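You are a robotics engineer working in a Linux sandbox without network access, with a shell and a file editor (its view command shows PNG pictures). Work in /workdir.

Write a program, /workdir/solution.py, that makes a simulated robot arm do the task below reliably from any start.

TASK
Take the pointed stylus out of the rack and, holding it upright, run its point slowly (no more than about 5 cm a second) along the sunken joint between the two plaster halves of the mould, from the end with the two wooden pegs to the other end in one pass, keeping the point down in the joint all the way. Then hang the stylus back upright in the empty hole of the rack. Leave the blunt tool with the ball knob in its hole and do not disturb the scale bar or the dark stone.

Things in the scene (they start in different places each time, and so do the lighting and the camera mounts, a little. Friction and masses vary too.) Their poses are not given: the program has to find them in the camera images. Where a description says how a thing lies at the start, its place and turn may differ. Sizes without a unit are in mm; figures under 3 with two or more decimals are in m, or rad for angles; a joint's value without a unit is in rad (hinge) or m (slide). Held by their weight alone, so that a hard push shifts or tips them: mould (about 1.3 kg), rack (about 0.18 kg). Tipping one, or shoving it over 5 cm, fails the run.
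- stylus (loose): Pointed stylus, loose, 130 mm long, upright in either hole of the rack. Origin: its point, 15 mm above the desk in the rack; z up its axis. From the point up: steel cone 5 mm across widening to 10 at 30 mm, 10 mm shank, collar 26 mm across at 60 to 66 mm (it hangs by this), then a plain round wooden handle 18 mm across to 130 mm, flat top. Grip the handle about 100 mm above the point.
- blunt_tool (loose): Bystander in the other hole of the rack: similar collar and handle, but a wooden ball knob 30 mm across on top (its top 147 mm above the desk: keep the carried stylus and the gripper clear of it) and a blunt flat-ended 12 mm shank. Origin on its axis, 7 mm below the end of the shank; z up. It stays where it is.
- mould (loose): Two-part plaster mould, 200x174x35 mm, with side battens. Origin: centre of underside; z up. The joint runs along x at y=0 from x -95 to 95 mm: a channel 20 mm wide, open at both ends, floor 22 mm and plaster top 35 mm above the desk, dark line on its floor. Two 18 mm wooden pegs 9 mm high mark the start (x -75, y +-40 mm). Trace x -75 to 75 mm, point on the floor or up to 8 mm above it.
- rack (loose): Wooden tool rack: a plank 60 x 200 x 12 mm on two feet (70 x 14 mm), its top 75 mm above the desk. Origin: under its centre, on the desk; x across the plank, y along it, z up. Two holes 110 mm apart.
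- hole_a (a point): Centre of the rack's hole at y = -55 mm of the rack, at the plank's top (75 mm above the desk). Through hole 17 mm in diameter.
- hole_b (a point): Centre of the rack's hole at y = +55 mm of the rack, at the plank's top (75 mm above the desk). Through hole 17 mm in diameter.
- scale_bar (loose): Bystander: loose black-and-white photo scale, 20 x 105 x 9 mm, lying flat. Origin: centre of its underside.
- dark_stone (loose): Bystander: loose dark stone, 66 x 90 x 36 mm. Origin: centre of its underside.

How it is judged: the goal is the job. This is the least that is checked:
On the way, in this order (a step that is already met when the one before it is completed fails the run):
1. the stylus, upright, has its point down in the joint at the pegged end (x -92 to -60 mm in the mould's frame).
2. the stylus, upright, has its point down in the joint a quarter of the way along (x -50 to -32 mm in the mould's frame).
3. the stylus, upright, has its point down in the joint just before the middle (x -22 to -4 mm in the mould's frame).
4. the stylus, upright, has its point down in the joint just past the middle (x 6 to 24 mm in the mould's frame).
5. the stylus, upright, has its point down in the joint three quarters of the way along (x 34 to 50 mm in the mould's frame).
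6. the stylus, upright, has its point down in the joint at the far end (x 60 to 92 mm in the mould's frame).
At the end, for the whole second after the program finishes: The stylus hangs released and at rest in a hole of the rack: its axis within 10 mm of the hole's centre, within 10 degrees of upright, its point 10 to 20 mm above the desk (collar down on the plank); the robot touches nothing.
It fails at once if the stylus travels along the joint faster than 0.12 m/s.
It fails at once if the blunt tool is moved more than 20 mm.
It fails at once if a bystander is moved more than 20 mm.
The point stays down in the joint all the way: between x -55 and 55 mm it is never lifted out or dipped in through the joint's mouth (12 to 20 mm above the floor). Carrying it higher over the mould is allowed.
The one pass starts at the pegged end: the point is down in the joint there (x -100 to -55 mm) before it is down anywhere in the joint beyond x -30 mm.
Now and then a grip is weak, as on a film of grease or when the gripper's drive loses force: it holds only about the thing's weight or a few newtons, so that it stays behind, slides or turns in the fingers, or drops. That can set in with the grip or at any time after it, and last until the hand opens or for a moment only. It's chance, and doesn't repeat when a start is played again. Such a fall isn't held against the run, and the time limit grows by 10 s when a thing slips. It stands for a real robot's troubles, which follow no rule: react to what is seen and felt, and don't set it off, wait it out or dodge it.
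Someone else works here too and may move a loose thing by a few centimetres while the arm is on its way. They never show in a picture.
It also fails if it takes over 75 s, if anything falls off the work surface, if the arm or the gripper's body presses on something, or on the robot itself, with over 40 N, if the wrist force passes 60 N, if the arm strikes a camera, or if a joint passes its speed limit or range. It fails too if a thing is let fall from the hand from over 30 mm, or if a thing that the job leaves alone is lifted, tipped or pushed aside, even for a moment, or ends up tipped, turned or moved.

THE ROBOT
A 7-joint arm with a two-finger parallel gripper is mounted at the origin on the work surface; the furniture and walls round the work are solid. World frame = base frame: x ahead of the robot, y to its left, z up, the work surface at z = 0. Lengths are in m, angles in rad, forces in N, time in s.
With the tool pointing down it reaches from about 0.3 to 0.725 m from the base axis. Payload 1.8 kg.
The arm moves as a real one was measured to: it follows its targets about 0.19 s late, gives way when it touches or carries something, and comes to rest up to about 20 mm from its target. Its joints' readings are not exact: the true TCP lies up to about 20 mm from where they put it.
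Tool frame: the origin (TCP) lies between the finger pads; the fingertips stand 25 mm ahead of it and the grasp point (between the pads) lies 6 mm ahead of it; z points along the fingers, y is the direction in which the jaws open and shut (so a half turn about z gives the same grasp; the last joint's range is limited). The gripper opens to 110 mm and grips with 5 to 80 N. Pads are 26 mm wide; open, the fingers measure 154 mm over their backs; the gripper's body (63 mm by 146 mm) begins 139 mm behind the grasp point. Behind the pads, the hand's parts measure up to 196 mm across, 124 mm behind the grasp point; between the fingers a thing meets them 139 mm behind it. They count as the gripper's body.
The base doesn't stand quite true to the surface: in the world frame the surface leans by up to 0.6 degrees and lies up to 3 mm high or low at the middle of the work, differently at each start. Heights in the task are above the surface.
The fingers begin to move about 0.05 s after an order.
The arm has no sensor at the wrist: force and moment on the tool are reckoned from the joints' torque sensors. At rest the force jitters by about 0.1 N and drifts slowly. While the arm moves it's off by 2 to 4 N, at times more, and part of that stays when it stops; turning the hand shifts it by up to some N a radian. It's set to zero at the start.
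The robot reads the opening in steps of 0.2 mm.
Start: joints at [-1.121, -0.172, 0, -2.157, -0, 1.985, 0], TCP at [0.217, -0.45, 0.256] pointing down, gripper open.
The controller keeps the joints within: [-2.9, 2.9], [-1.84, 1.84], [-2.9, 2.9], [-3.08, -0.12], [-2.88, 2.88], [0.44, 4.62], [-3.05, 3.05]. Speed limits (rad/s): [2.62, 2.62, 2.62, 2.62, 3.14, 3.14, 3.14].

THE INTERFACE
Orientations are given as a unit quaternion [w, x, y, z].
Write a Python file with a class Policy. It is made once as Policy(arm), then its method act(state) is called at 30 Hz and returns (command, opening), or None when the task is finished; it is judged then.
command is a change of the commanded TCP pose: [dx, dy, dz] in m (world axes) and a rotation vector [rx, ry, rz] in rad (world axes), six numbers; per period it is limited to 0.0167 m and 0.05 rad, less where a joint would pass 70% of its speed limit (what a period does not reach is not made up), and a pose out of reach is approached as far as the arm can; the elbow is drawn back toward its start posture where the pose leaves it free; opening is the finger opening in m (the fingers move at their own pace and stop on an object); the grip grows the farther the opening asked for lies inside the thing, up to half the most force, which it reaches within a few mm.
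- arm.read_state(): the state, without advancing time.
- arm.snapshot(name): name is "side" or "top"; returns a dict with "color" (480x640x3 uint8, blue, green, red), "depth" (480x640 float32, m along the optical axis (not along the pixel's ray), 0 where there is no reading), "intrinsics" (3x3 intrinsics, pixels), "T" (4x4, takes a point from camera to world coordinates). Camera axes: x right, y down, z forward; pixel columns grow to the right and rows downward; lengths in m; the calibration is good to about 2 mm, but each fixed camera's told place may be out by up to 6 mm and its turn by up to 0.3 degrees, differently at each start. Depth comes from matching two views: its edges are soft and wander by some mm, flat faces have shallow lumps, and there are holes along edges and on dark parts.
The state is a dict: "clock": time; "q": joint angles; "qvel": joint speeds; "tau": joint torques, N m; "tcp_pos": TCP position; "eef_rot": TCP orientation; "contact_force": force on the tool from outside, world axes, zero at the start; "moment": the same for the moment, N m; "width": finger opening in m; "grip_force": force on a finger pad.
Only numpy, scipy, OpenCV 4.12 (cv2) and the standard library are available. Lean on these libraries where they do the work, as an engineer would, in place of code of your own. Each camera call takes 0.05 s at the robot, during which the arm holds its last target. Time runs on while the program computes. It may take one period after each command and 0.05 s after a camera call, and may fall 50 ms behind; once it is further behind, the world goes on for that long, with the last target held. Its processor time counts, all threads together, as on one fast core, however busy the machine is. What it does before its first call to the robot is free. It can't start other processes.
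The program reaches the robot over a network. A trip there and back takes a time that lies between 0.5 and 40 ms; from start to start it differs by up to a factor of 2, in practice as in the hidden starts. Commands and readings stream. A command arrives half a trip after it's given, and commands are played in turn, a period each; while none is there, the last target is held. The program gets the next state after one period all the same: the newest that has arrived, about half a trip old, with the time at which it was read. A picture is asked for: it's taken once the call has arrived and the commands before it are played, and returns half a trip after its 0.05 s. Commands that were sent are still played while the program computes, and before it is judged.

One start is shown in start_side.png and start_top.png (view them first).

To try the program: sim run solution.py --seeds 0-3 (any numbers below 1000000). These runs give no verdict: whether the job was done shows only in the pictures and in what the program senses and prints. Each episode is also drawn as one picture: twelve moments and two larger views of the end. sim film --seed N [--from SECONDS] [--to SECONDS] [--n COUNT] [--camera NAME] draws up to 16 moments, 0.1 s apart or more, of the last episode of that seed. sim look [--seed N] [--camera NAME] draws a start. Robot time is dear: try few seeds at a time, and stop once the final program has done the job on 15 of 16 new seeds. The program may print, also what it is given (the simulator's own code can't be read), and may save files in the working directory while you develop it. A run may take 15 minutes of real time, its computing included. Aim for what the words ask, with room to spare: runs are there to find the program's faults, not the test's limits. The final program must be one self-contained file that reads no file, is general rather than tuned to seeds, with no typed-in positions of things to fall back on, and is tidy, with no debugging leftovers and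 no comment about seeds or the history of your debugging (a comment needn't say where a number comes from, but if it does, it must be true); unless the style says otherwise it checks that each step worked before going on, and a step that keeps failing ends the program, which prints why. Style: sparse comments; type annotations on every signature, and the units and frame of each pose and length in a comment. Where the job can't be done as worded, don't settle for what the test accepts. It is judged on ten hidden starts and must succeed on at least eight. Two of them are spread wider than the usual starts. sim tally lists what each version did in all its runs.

```bash
cd /workdir; ls -la; sim --help; nproc; python3 -V
```

View /workdir/start_side.png

View /workdir/start_top.png

```text
total 792
drwxr-xr-x  3 agent agent   4096 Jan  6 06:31 .
drwxr-xr-x 23 root  root    4096 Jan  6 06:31 ..
drwxr-xr-x  2 agent agent   4096 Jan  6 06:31 pics
-rw-r--r--  1 agent agent 390247 Jan  1  1970 start_side.png
-rw-r--r--  1 agent agent 402814 Jan  1  1970 start_top.png
usage: sim [-h] {run,look,film,tally} ...

positional arguments:
  {run,look,film,tally}

options:
  -h, --help            show this help message and exit
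4
Python 3.13.15
```

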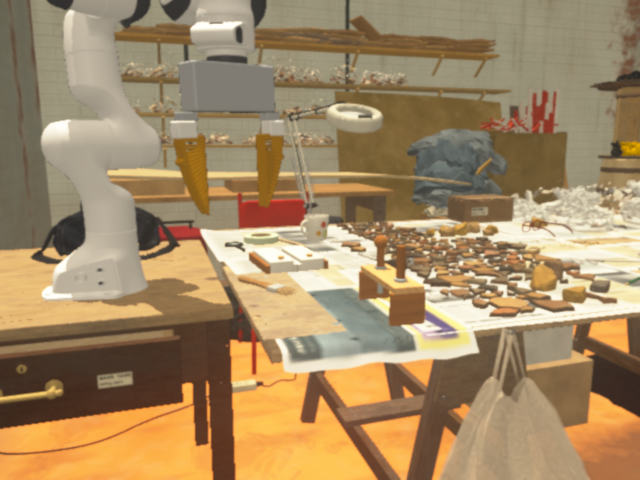

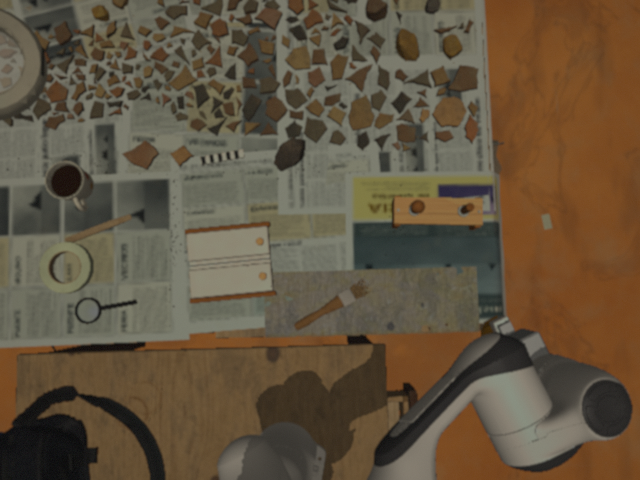

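```bash
cd /workdir; for c in run look film tally; do sim $c -h; done; ls pics; python3 -c "import matplotlib; print('mpl')"; python3 -c "import scipy,cv2,numpy;print(scipy.__version__,numpy.__version__)"
mkdir -p data; cat > dump.py <<'E'
import numpy as np, pickle, time, os
class Policy:
    def __init__(s, arm):
        s.arm=arm
    def act(s, st):
        d={'st':st}
        for n in ('top','side'):
            d[n]=[s.arm.snapshot(n) for _ in range(3)]
        k=len(os.listdir('/workdir/data'))
        pickle.dump(d,open(f'/workdir/data/d{time.time_ns()}.pkl','wb'))
        print(st, d['top'][0]['T'],d['top'][0]['intrinsics'],d['side'][0]['T'],d['side'][0]['intrinsics'])
        return None
E
sim run dump.py --seeds 0-1; ls data
```

```text
usage: sim run [-h] [--seeds SEEDS] [--film] program

positional arguments:
  program

options:
  -h, --help     show this help message and exit
  --seeds SEEDS
  --film
usage: sim look [-h] [--seed SEED] [--camera CAMERA]

options:
  -h, --help       show this help message and exit
  --seed SEED
  --camera CAMERA
usage: sim film [-h] [--seed SEED] [--from START] [--to STOP] [--n N]
                [--camera CAMERA]

options:
  -h, --help       show this help message and exit
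  --seed SEED
  --from START
  --to STOP
  --n N
  --camera CAMERA
usage: sim tally [-h] [program]

positional arguments:
  program

options:
  -h, --help  show this help message and exit
1.16.1 2.3.5
seed 0: ran (1.79 s)
  peaks (forces smoothed over 0.04 s; joint_speed as a share of its limit): {'wrist_N': 0.09, 'joint_speed': 0.0}
  printed:
    {'clock': 0.0, 'q': array([-1.12100432e+00, -1.67357275e-01,  7.90554954e-06, -2.15663538e+00,
           -1.07402913e-07,  1.98521259e+00,  7.80097087e-06]), 'qvel': array([-1.82059639e-03, -1.26744821e-03, -1.67386621e-03,  9.41434277e-06,
            8.39024568e-04,  2.59496394e-03,  1.24881454e-03]), 'tau': array([-8.03481730e-02, -2.76901951e+01, -2.50285447e-01,  2.54988966e+01,
            7.71986914e-01,  2.73773175e+00,  2.38022921e-02]), 'tcp_pos': array([ 0.21729823, -0.45007187,  0.25400582]), 'eef_rot': array([-0.00108003,  0.84698652, -0.53161048, -0.00172211]), 'contact_force': array([0., 0., 0.]), 'moment': array([-0.00203562, -0.00131672, -0.0030619 ]), 'grip_force': 0.0, 'width': 0.11040000000000001} [[ 0.00265623 -0.99353552  0.11349058  0.37449273]
     [-0.99998973 -0.00222235  0.00394942 -0.08606598]
     [-0.00367167 -0.11349991 -0.99353122  1.38300748]
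     [ 0.          0.          0.          1.        ]] [[587.29938076   0.         326.22687235]
     [  0.         587.29938076 231.9537282 ]
     [  0.           0.           1.        ]] [[ 0.94178514 -0.08182498  0.32610645  0.07999213]
     [-0.33528259 -0.15636881  0.92905026 -1.32600508]
     [-0.02502664 -0.98430354 -0.17470032  0.30848771]
     [ 0.          0.          0.          1.        ]] [[541.95340436   0.         335.100637  ]
     [  0.         541.95340436 243.72735142]
     [  0.           0.           1.        ]]
seed 1: ran (1.79 s)
  peaks (forces smoothed over 0.04 s; joint_speed as a share of its limit): {'wrist_N': 0.05, 'joint_speed': 0.0}
  printed:
    {'clock': 0.0, 'q': array([-1.12099929e+00, -1.67358206e-01, -1.21826947e-06, -2.15664118e+00,
            1.25600953e-06,  1.98522361e+00, -2.21593617e-06]), 'qvel': array([-0.00178635,  0.00022533,  0.00216247,  0.00177432,  0.00092535,
            0.00139108,  0.0006988 ]), 'tau': array([ 1.95523922e-01, -2.77247482e+01,  7.67427034e-02,  2.55117366e+01,
            8.07633468e-01,  2.73896209e+00,  2.32643387e-02]), 'tcp_pos': array([ 0.21729744, -0.4500737 ,  0.25400451]), 'eef_rot': array([-0.00107957,  0.84698799, -0.53160815, -0.00171876]), 'contact_force': array([0., 0., 0.]), 'moment': array([ 0.00302151, -0.00691308,  0.00204531]), 'grip_force': 0.0, 'width': 0.11040000000000001} [[-0.01920104 -0.99653584  0.08091749  0.3854248 ]
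     [-0.9997999   0.01868364 -0.00714652 -0.08830538]
     [ 0.00560993 -0.08103852 -0.99669518  1.37671745]
     [ 0.          0.          0.          1.        ]] [[587.29938076   0.         326.22687235]
     [  0.         587.29938076 231.9537282 ]
     [  0.           0.           1.        ]] [[ 0.94557684 -0.08717235  0.31350506  0.10032192]
     [-0.32487699 -0.19836278  0.92472004 -1.3190922 ]
     [-0.01842228 -0.97624443 -0.21588754  0.3397466 ]
     [ 0.          0.          0.          1.        ]] [[541.95340436   0.         335.100637  ]
     [  0.         541.95340436 243.72735142]
     [  0.           0.           1.        ]]
2 run
d1799217120568140542.pkl
d1799217121040537429.pkl
Traceback (most recent call last):
  File "<string>", line 1, in <module>
    import matplotlib; print('mpl')
    ^^^^^^^^^^^^^^^^^
ModuleNotFoundError: No module named 'matplotlib'
```

```bash
cd /workdir; sim run dump.py --seeds 2-11 >/dev/null; cat > viz.py <<'E'
import numpy as np,cv2,pickle,glob
def cloud(s):
    K=s['intrinsics'];d=s['depth'];v,u=np.mgrid[:480,:640]
    P=np.stack([(u-K[0,2])/K[0,0]*d,(v-K[1,2])/K[1,1]*d,d],-1)
    return P@s['T'][:3,:3].T+s['T'][:3,3]
def load(): return [pickle.load(open(f,'rb')) for f in sorted(glob.glob('data/d*.pkl'))]
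if __name__=='__main__':
    D=load()
    ims=[cv2.resize(d['top'][0]['color'][100:360,100:560],None,fx=1.3,fy=1.3) for d in D]
    cv2.imwrite('a.png',np.vstack([np.hstack(ims[i:i+3]) for i in range(0,12,3)]))
    s=D[0]['top'][0];P=cloud(s)
    h=cv2.applyColorMap(np.clip((P[...,2]+.01)/.16*255,0,255).astype('u1'),cv2.COLORMAP_TURBO);h[s['depth']==0]=0
    cv2.imwrite('b.png',np.vstack([cv2.resize(x[140:330,150:520],None,fx=4,fy=4,interpolation=0) for x in(s['color'],h)]))
    s=D[0]['side'][0];P=cloud(s)
    h=cv2.applyColorMap(np.clip((P[...,1]+.5)/.8*255,0,255).astype('u1'),cv2.COLORMAP_TURBO);h[s['depth']==0]=0
    cv2.imwrite('c.png',np.vstack([cv2.resize(x[190:340,200:480],None,fx=5,fy=5,interpolation=0) for x in(s['color'],h)]))
    a=D[0]['top'];print(np.median(np.abs(a[0]['depth']-a[1]['depth'])),np.abs(a[0]['color']*1.-a[1]['color']).mean())
E
python3 viz.py
```

View /workdir/a.png

View /workdir/b.png

View /workdir/c.png

```text
0.00335747 0.9706705729166667
```

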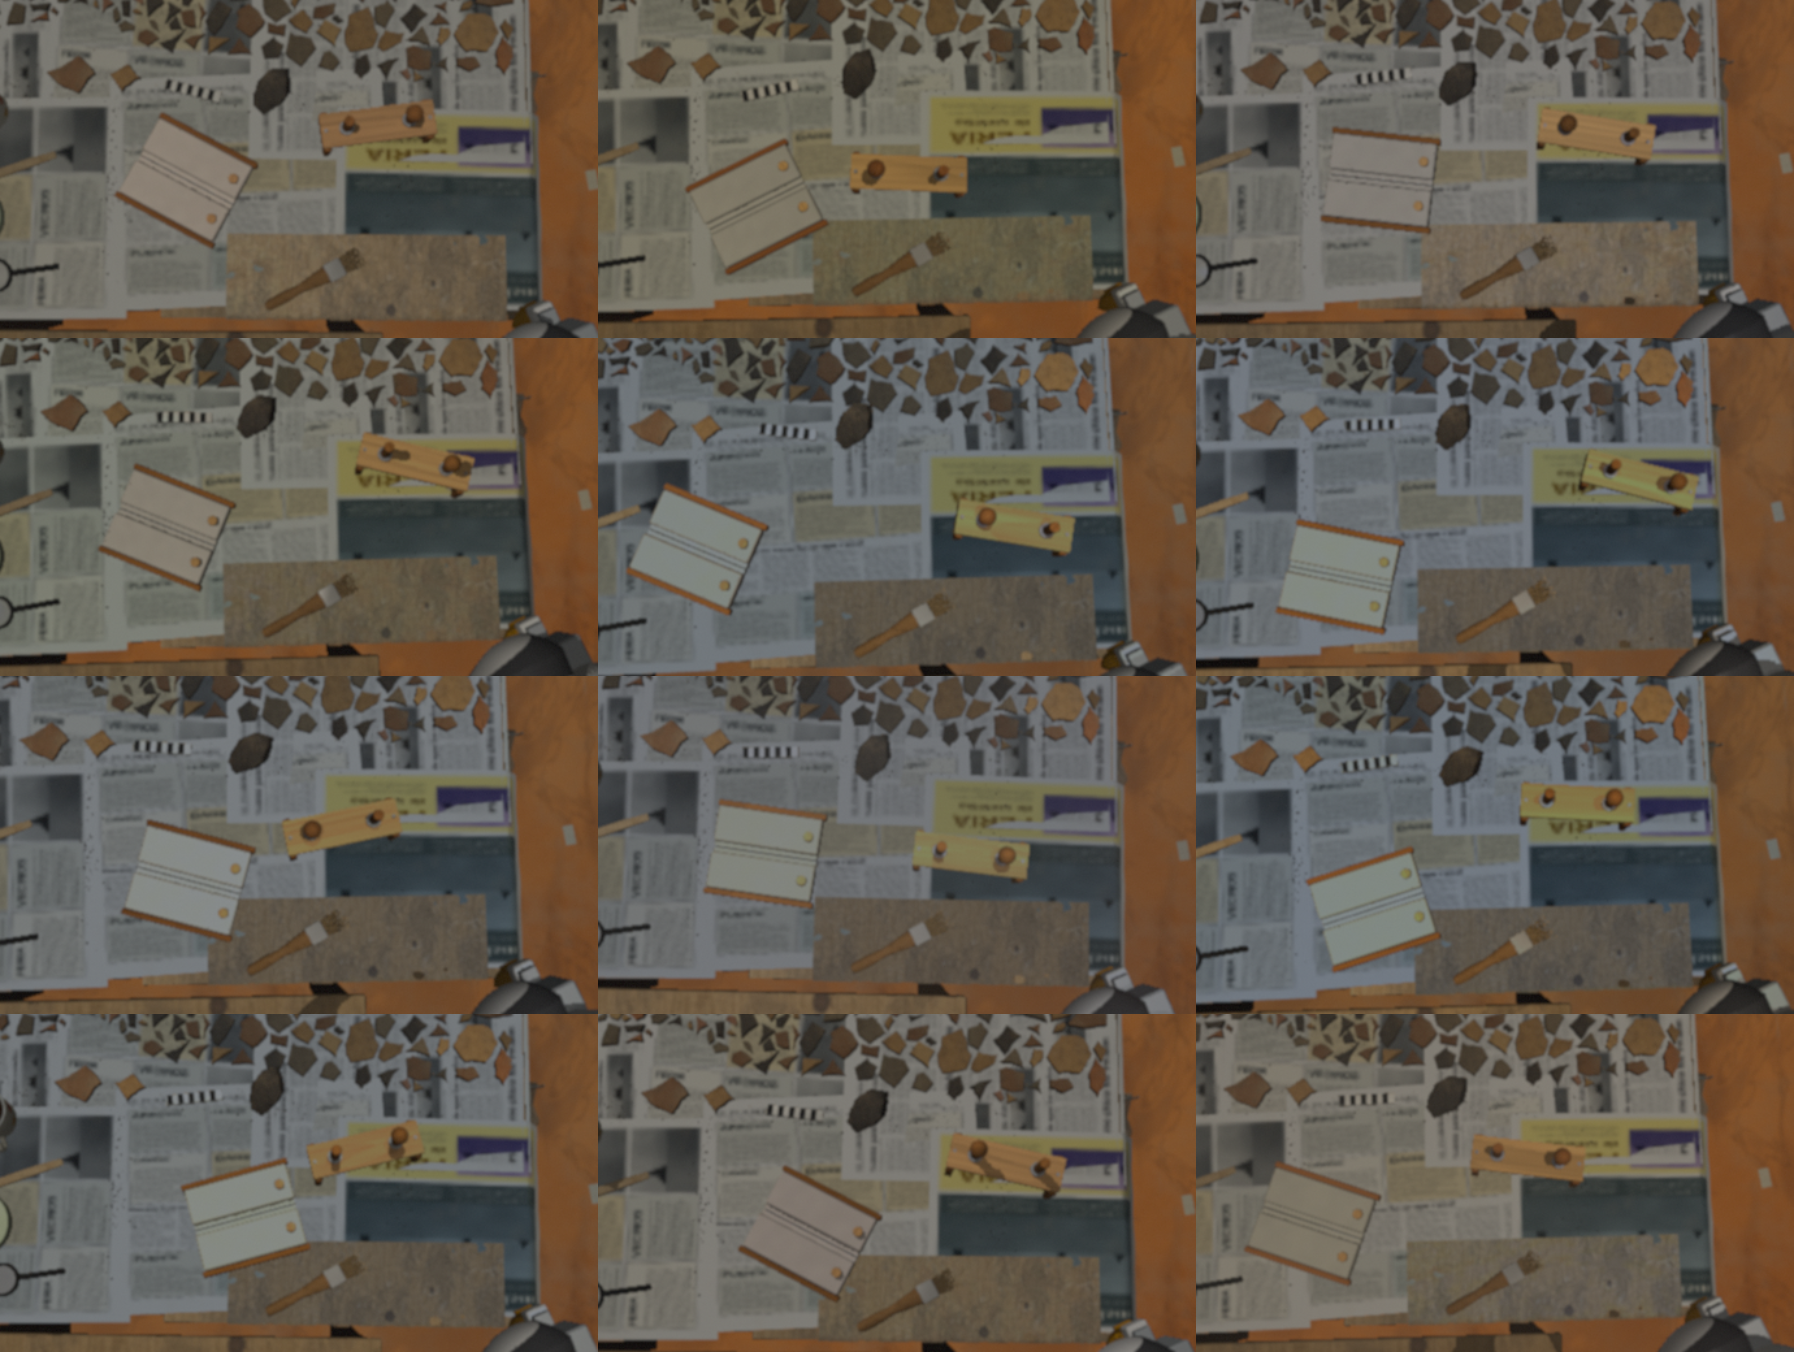

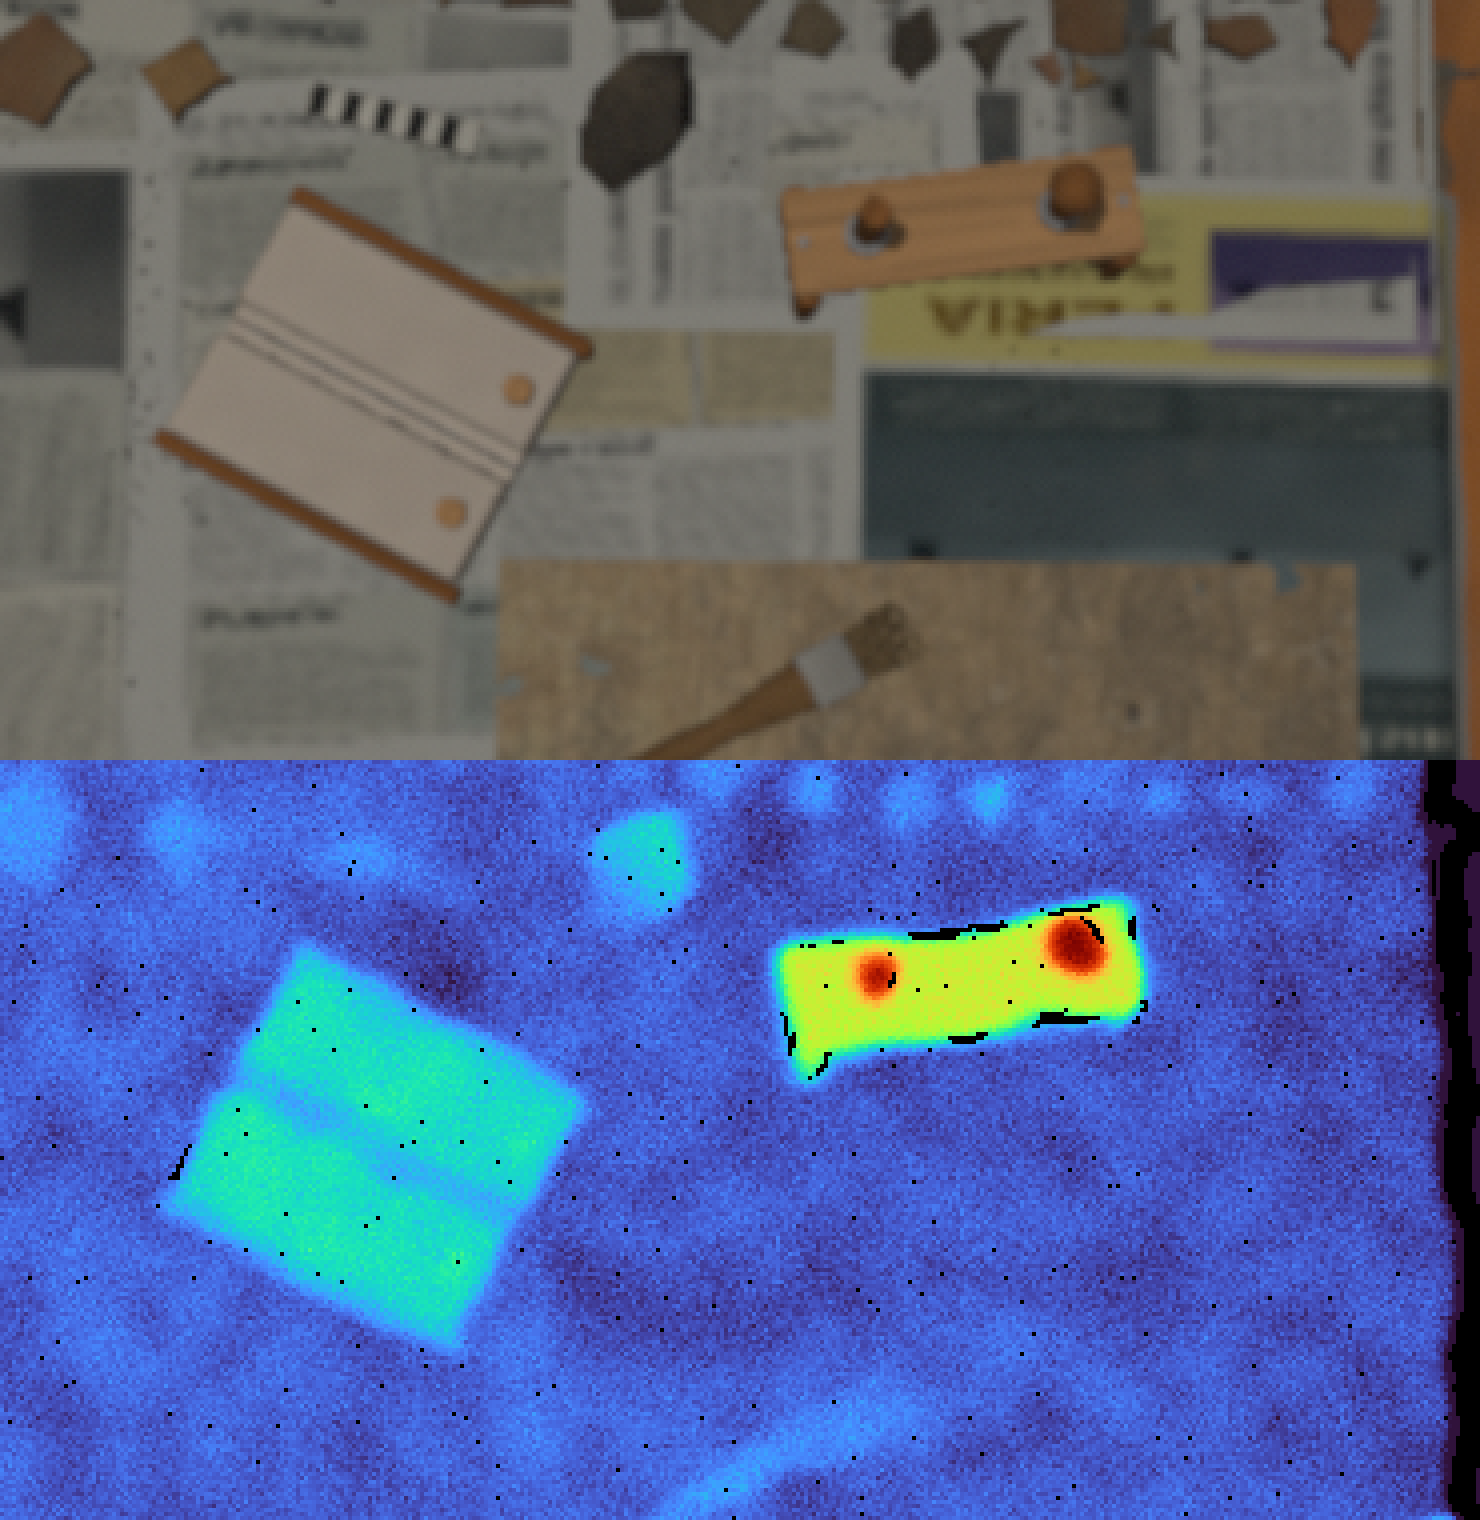

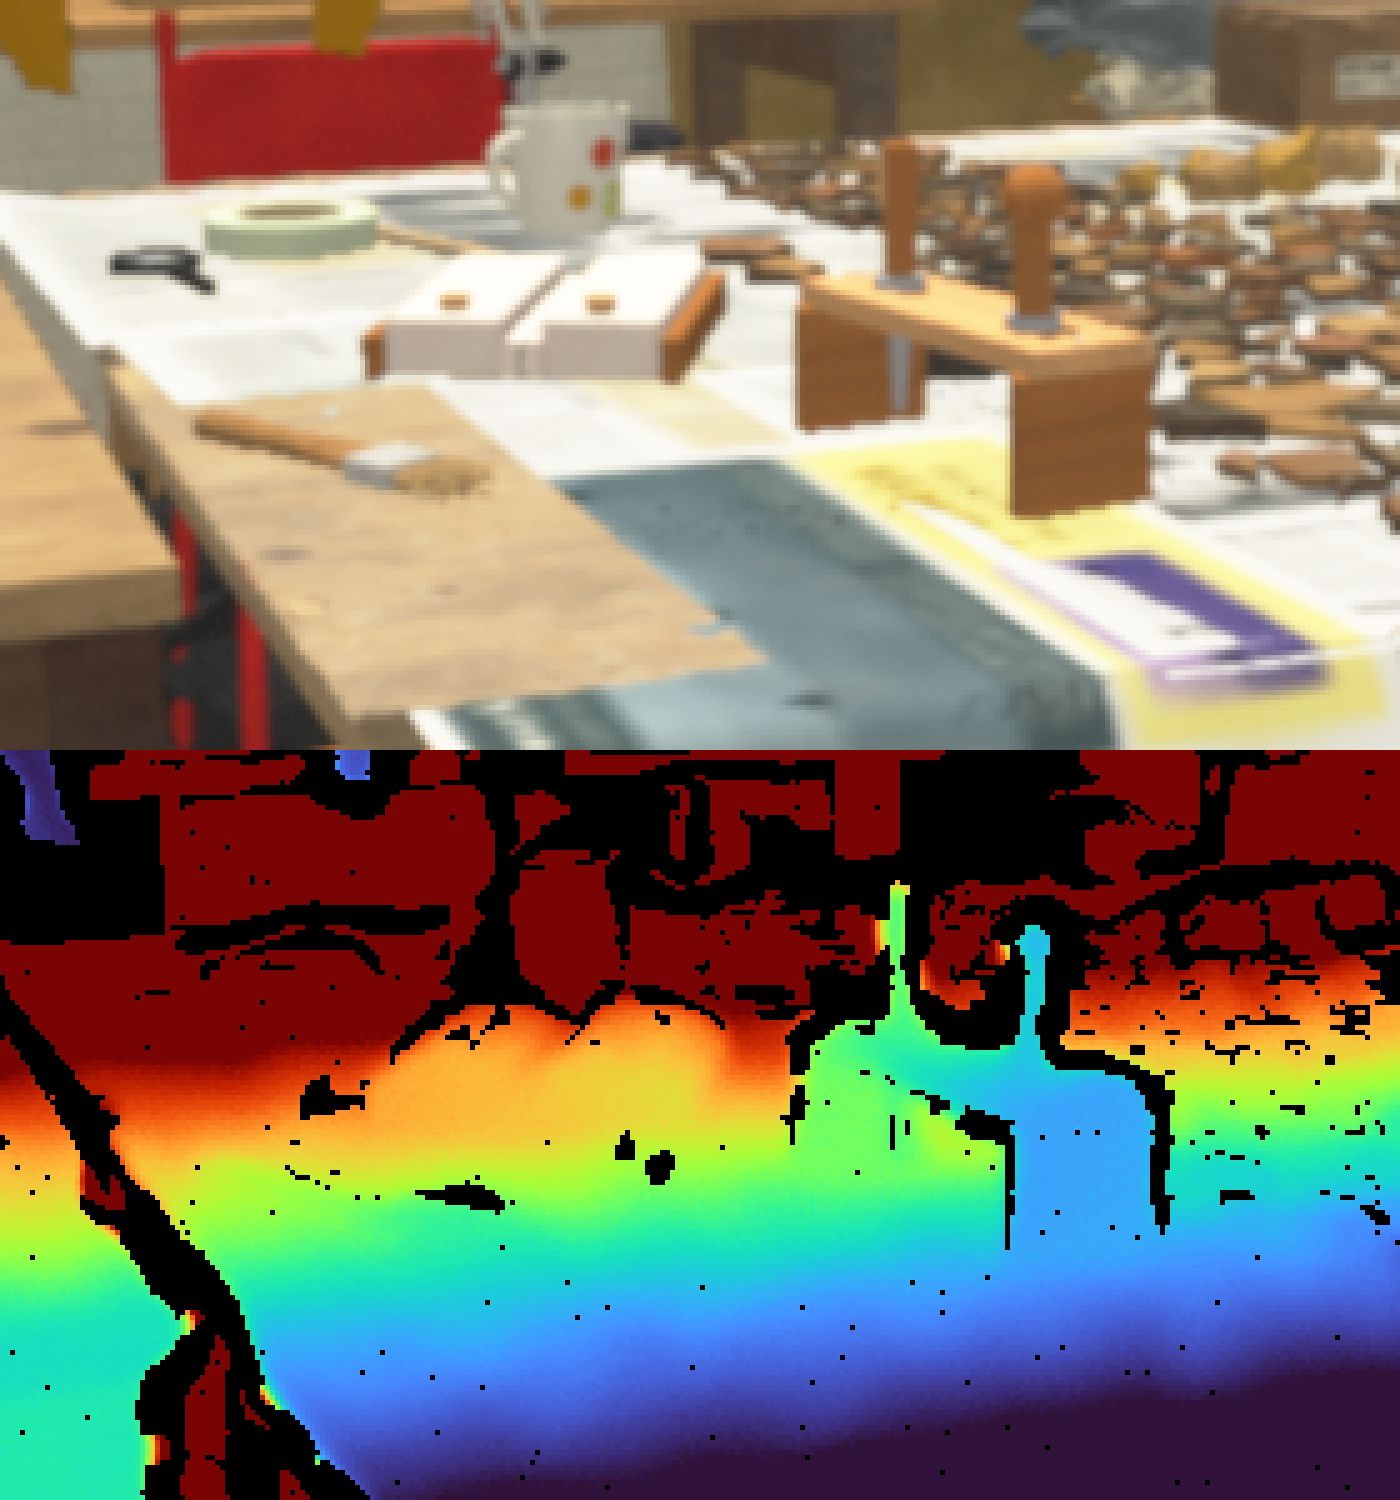

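```bash
cd /workdir; cat > exp1.py <<'E'
import numpy as np, pickle, time
from scipy.spatial.transform import Rotation as R
def rot(st): return R.from_quat(st['eef_rot'],scalar_first=True)
def down(yaw,tilt=0): return R.from_euler('z',yaw)*R.from_euler('x',np.pi)*R.from_euler('y',tilt)
class Policy:
    def __init__(s, arm):
        s.arm=arm; s.g=s.run(); s.log=[]; s.pics=[]; s.op=.11
    def act(s, st):
        s.st=st
        c=next(s.g,None)
        if c is None:
            pickle.dump((s.log,s.pics),open(f'/workdir/data/e{time.time_ns()}.pkl','wb')); return None
        s.log.append((st,s.p.copy(),s.r.as_quat()))
        return c,s.op
    def move(s,p,r,T):
        p0,r0=s.p.copy(),s.r; rv=(r*r0.inv()).as_rotvec(); n=int(T*30)
        for i in range(1,n+1):
            t=i/n;a=t*t*(3-2*t)
            pn=p0+(np.array(p)-p0)*a; rn=R.from_rotvec(rv*a)*r0
            c=np.r_[pn-s.p,(rn*s.r.inv()).as_rotvec()]; s.p,s.r=pn,rn
            yield c
    def wait(s,T):
        for i in range(int(T*30)): yield np.zeros(6)
    def snap(s):
        s.pics.append((s.st,s.arm.snapshot('top'),s.arm.snapshot('side')))
        print(round(s.st['clock'],2),((s.st['tcp_pos']-s.p)*1e3).round(1),np.degrees((rot(s.st)*s.r.inv()).as_rotvec()).round(2),s.st['contact_force'].round(1),s.st['q'].round(2))
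    def run(s):
        s.p=s.st['tcp_pos'].copy(); s.r=rot(s.st); s.snap()
        for p,r,T in [((.55,-.25,.22),down(-np.pi/2),2.5),((.55,-.25,.22),down(-np.pi/2,.6),1.5),((.55,-.25,.22),down(-np.pi/2,-.6),2),((.55,-.25,.22),down(0,.6),2.5),((.47,.1,.17),down(0,.6),2.5),((.47,.1,.17),down(-np.pi/2,-.6),2.5),((.47,.1,.17),down(-np.pi/2,.6),2.5),((.47,.0,.17),down(-np.pi/2),2),((.47,.17,.17),down(-np.pi/2),5)]:
            yield from s.move(p,r,T); yield from s.wait(1); s.snap()
E
sim run exp1.py --seeds 0
cat > v1.py <<'E'
import pickle,glob,cv2,numpy as np
log,pics=pickle.load(open(sorted(glob.glob('data/e*.pkl'))[-1],'rb'))
t=[np.hstack([p[1]['color'][80:400,130:560],p[2]['color'][20:340,130:560]]) for p in pics]
cv2.imwrite('a.png',np.vstack([np.hstack(t[i:i+2]) for i in range(0,10,2)]))
for st,p,q in log[-190::5]+log[:120:5]: print(round(st['clock'],2),((st['tcp_pos']-p)*1e3).round(1),st['contact_force'].round(1))
E
python3 v1.py
```

View /workdir/a.png

```text
seed 0: ran (34.95 s)
  peaks (forces smoothed over 0.04 s; joint_speed as a share of its limit): {'wrist_N': 0.88, 'joint_speed': 0.4}
  printed:
    0.0 [0. 0. 0.] [0. 0. 0.] [0. 0. 0.] [-1.12 -0.17  0.   -2.16 -0.    1.99  0.  ]
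    3.65 [-2.4  1.1 -3.8] [ 0.   -0.43  0.86] [ 2.8 -0.3 -1.4] [-0.61  0.16  0.19 -1.87 -0.03  2.03  1.15]
    6.32 [ 3.6  0.2 -7. ] [0.74 1.25 0.18] [ 3.2 -2.  -5.4] [-0.27  0.11  0.1  -2.05 -0.71  2.12  1.78]
    9.48 [ 0.2 -0.6 -5. ] [-1.25  0.16 -0.69] [ 1.8 -3.   2.2] [-0.71  0.5   0.06 -1.42  0.42  1.55  0.86]
    13.14 [ 3.3 -1.2 -6.5] [ 1.22  0.96 -0.46] [-6.  -1.4 -3.9] [-0.49 -0.12  0.01 -2.42  0.73  2.73 -1.08]
    16.81 [-1.3  7.2 -4.6] [1.07 1.19 1.11] [-8.2 -1.  -4.1] [-0.24 -0.49  0.71 -2.91  0.73  3.03 -0.21]
    20.48 [-3.3 -5.7 -5.6] [-1.39 -0.95  0.77] [ 3.5 -1.4  3.2] [-0.31 -0.1   0.2  -2.4   0.71  2.11  1.  ]
    24.14 [-3.1  0.2 -5.3] [0.8  0.5  0.71] [ 1.9 -3.  -5.4] [ 0.26  0.09  0.26 -2.14 -0.55  1.87  2.34]
    27.31 [ 1.1 -3.  -3.6] [-1.33  1.5  -0.84] [ 1.6 -2.2 -2.4] [ 0.13 -0.15 -0.12 -2.36 -0.05  2.19  1.62]
    33.47 [-6.3 -7.  -2. ] [-0.96  0.43  1.25] [ 1.5 -2.3  0.5] [ 0.28 -0.1   0.06 -2.31 -0.01  2.2   1.9 ]
seed 0 drawn, picture: /workdir/pics/film_13_0.png
1 run
26.98 [ 1.1 -3.  -3.7] [ 1.1 -2.2 -2. ]
27.14 [ 1.1 -3.1 -3.6] [ 1.3 -2.3 -2.2]
27.31 [ 1.1 -3.  -3.6] [ 1.6 -2.2 -2.4]
27.63 [ 1.1 -3.7 -3.6] [ 1.8 -1.8 -2.2]
27.8 [ 1.1 -5.2 -3.6] [ 1.4 -2.4 -2. ]
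27.97 [ 1.1 -6.7 -3.5] [ 0.5 -2.8 -1.8]
28.13 [ 1.  -8.  -3.5] [ 1.3 -1.9 -1. ]
28.3 [ 1.  -9.2 -3.5] [ 1.9 -1.9 -1.5]
28.47 [  1.  -10.3  -3.4] [ 3.3 -1.9 -1.6]
28.63 [  0.9 -11.4  -3.4] [ 4.2 -1.9 -1.5]
28.8 [  0.7 -12.7  -3.3] [ 3.2 -0.3 -1.2]
28.97 [  0.5 -14.2  -3.3] [ 2.2 -1.9 -0.4]
29.13 [  0.2 -15.7  -3.2] [ 2.3 -2.9 -0.4]
29.3 [ -0.1 -17.1  -3.2] [ 2.8 -2.6 -2. ]
29.47 [ -0.5 -18.7  -3.1] [ 3.3 -2.2 -2.1]
29.63 [ -1.  -19.7  -3.1] [ 2.2 -2.2 -2.8]
29.8 [ -1.7 -20.   -3. ] [ 2.4 -0.4 -1.2]
29.97 [ -2.6 -20.2  -3. ] [ 1.7 -0.9 -0.4]
30.13 [ -3.5 -20.4  -2.9] [ 2.9 -1.3 -0.2]
30.3 [ -4.5 -20.6  -2.8] [ 3.4 -1.9 -0.8]
30.47 [ -5.6 -20.8  -2.7] [ 4.5 -2.4 -1. ]
30.63 [ -6.8 -20.9  -2.6] [ 2.8 -2.  -1. ]
30.8 [ -7.5 -20.9  -1.8] [ 2.7 -1.9 -0.1]
30.97 [ -7.6 -20.5  -1.3] [ 1.4 -2.3 -0.9]
31.13 [ -7.4 -20.   -1.3] [ 3.2 -2.2 -0.3]
31.3 [ -7.2 -19.3  -1.5] [ 3.7 -2.2 -1.8]
31.47 [ -6.9 -18.5  -1.6] [ 2.2 -1.5 -1.5]
31.63 [ -6.6 -17.5  -1.7] [ 1.6 -2.1 -0. ]
31.8 [ -6.4 -16.3  -1.7] [ 2.2 -2.5 -0.1]
31.97 [ -6.2 -15.1  -1.8] [ 3.2 -2.4 -1.1]
32.13 [ -6.  -13.6  -1.8] [ 3.2 -2.1 -0.5]
32.3 [ -5.9 -11.8  -1.9] [ 2.8 -1.7 -0.4]
32.47 [-5.9 -9.9 -1.9] [ 2.  -1.3 -1.2]
32.63 [-5.9 -8.5 -2. ] [ 2.2 -2.9 -1.1]
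32.8 [-6.  -7.9 -2. ] [ 1.9 -2.6 -0.5]
32.97 [-6.1 -7.5 -2. ] [ 1.2 -2.6 -0.1]
33.13 [-6.3 -7.1 -2. ] [ 1.6 -2.   0. ]
33.3 [-6.3 -7.  -2. ] [ 1.6 -2.2  0.1]
0.0 [-0.2 -0.1  0. ] [0. 0. 0.]
0.32 [-6.  -3.6  0.6] [-0.1 -0.3 -0. ]
0.48 [-18.9 -11.4   2. ] [-0.6 -0.6 -1. ]
0.65 [-32.2 -19.7   3.6] [-1.2 -1.   0.4]
0.82 [-40.7 -24.7   4.6] [-1.6  0.3  0.4]
0.98 [-46.5 -26.7   5.7] [-0.   0.1 -0.7]
1.15 [-51.  -28.1   6.8] [-0.5 -0.9 -1.2]
1.32 [-54.7 -28.8   6.4] [-1.5  0.3 -0.8]
1.48 [-58.1 -27.5   4.1] [-0.8 -1.  -1.4]
1.65 [-59.  -25.4   3.2] [ 2.5  0.5 -2.4]
1.82 [-56.7 -22.7   3.4] [ 1.6 -1.3 -1.1]
1.98 [-51.9 -18.5   3.3] [ 2.1  0.  -1.5]
2.15 [-45.5 -14.3   2.6] [ 0.8  0.3 -2. ]
2.32 [-37.2 -10.4   1.3] [ 1.5 -0.8 -0.6]
2.48 [-26.2  -5.5  -0.4] [ 2.  -1.7 -2. ]
2.65 [-12.7   1.2  -2.3] [ 3.2 -1.3 -1.2]
2.82 [-3.7  5.4 -3.6] [ 1.9 -1.3 -0.9]
2.98 [-2.   4.2 -3.9] [ 2.4 -0.5 -0.7]
3.15 [-2.3  2.1 -3.6] [ 3.7 -0.8 -2. ]
3.32 [-2.4  1.5 -3.6] [ 3.6 -0.7 -1.2]
3.48 [-2.3  1.4 -3.7] [ 3.  -0.4 -0.7]
3.65 [-2.4  1.1 -3.8] [ 2.8 -0.3 -1.4]
3.98 [-2.5  0.6 -3.9] [ 2.8 -0.5 -1.2]
4.15 [-2.3  1.1 -4. ] [ 2.5 -0.2 -1. ]
```

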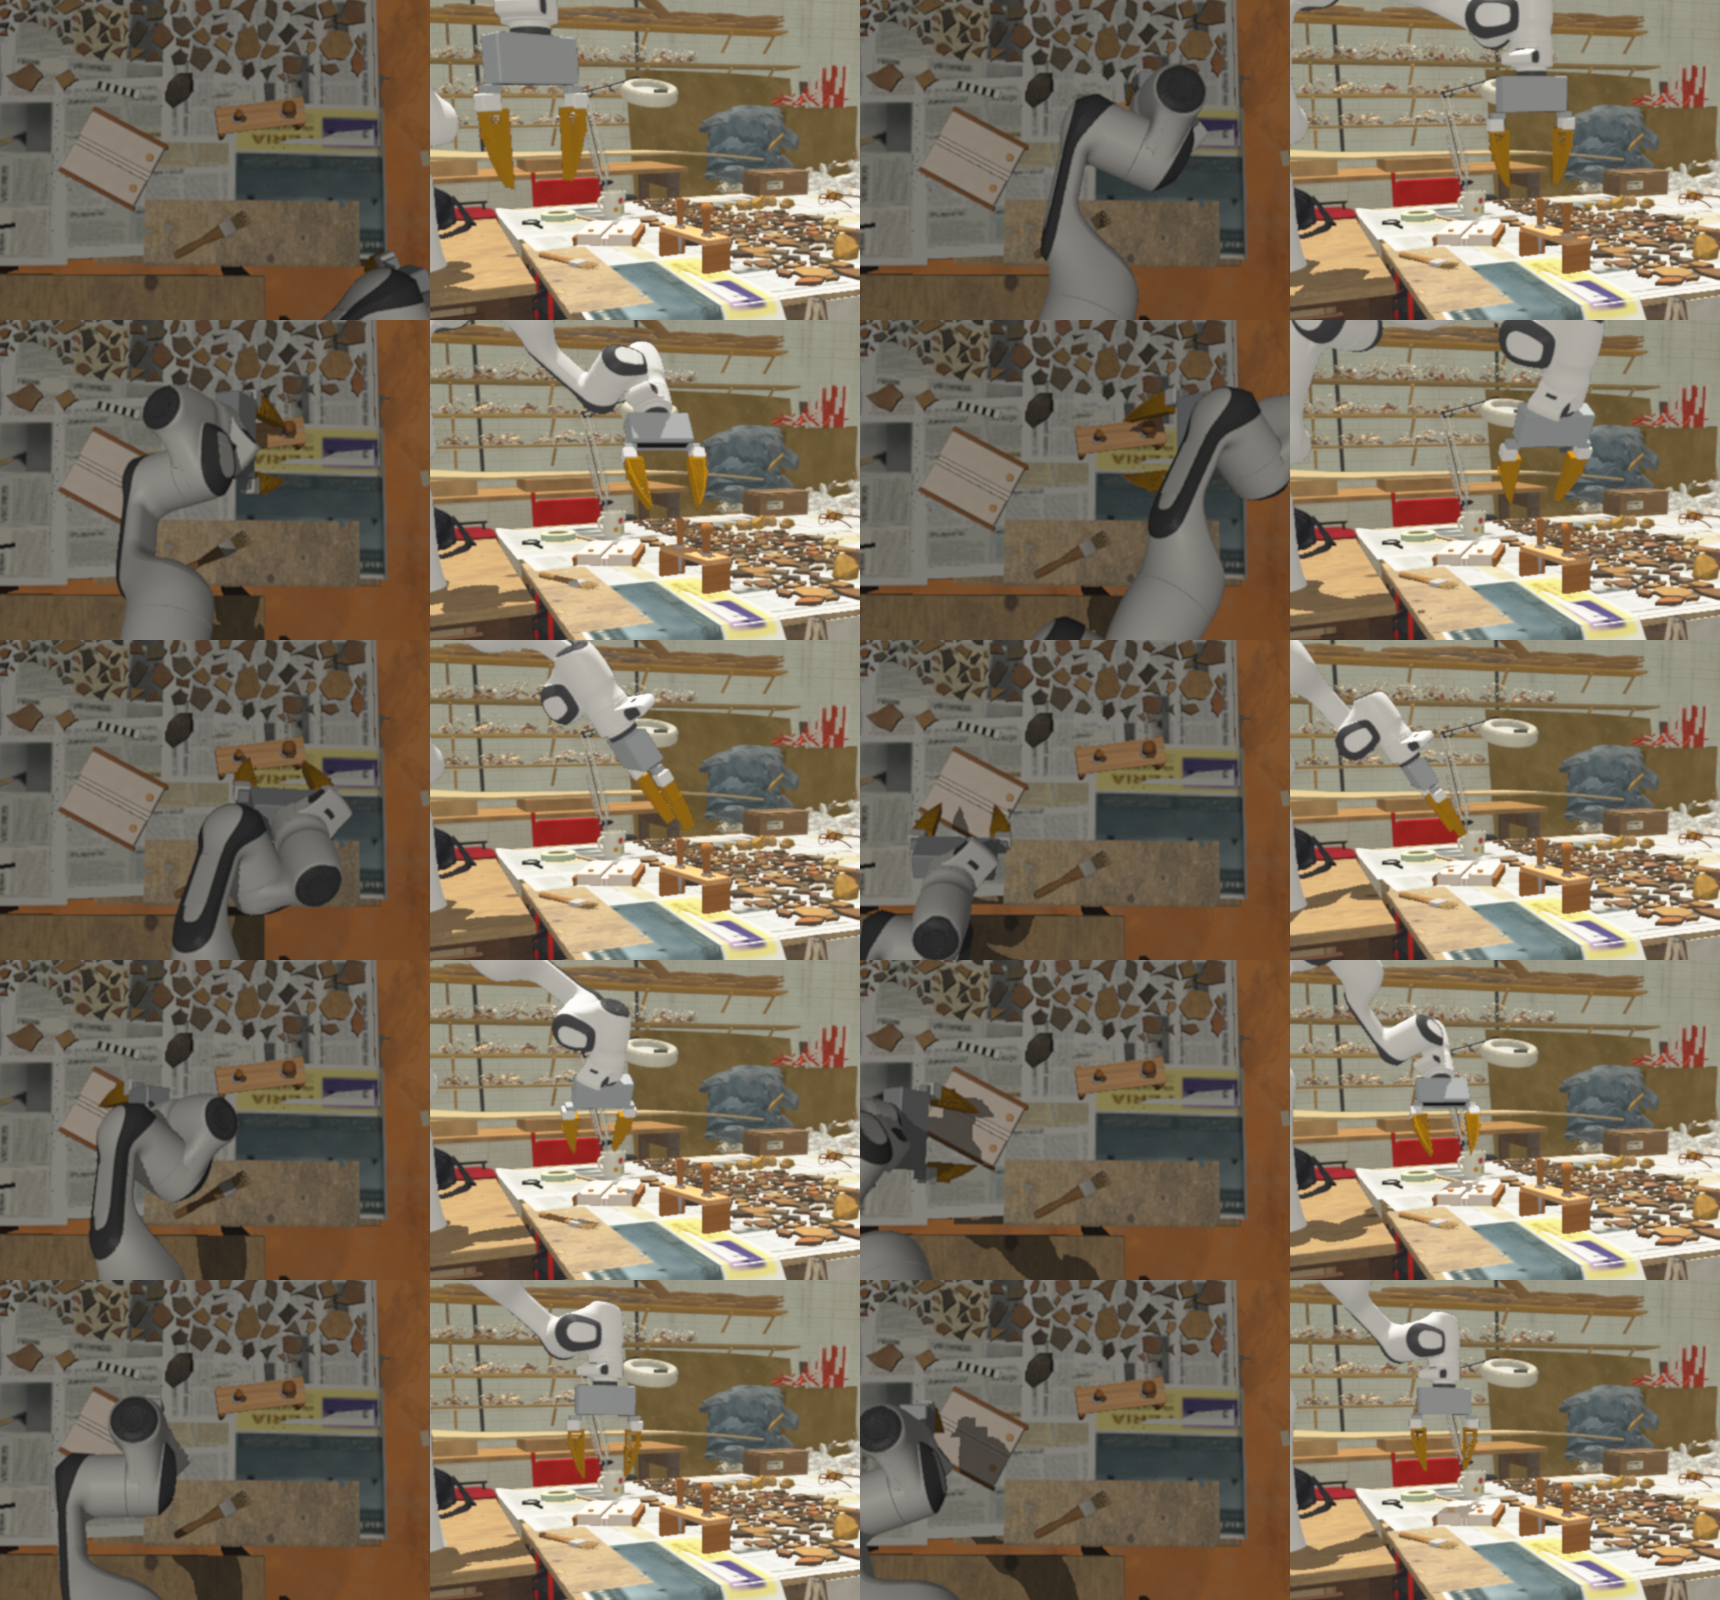

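```bash
cd /workdir; cat > v2.py <<'E'
import pickle,glob,cv2,numpy as np
from viz import cloud
from scipy.spatial.transform import Rotation as R
log,pics=pickle.load(open(sorted(glob.glob('data/e*.pkl'))[0],'rb'))
def proj(s,P):
    c=(P-s['T'][:3,3])@s['T'][:3,:3]; u=c@s['intrinsics'].T; return u[...,:2]/u[...,2:]
rows=[]
for i in (0,1,8,9):
    st,_,s=pics[i]; Rm=R.from_quat(st['eef_rot'],scalar_first=True).as_matrix()
    y,z=np.meshgrid(np.arange(-.12,.12,.0005),np.arange(-.25,.05,.0005))
    P=st['tcp_pos']+np.stack([0*y,y,z],-1)@Rm.T
    uv=proj(s,P).astype('f4')
    c=cv2.remap(s['color'],uv[...,0],uv[...,1],cv2.INTER_CUBIC)
    L=(cloud(s)-st['tcp_pos'])@Rm
    h=cv2.applyColorMap(np.clip((L[...,0]+.06)/.12*255,0,255).astype('u1'),cv2.COLORMAP_TURBO);h[s['depth']==0]=0
    h=cv2.remap(h,uv[...,0],uv[...,1],0)
    for im in(c,h): cv2.drawMarker(im,(240,500),(0,0,255))
    rows.append(np.vstack([c,h]))
cv2.imwrite('a.png',np.hstack(rows))
D=pickle.load(open(sorted(glob.glob('data/d*.pkl'))[0],'rb'))
ims=[]
for k in (0,1):
  d=D['top'][k]['depth']-D['top'][2]['depth']; ims.append(np.clip(128+d*1e4,0,255).astype('u1'))
ims2=[np.clip(128+(D['side'][k]['depth']-D['side'][2]['depth'])*1e4,0,255).astype('u1') for k in (0,1)]
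cv2.imwrite('b.png',np.vstack([np.hstack(ims),np.hstack(ims2)]))
E
python3 v2.py
```

View /workdir/a.png

View /workdir/b.png

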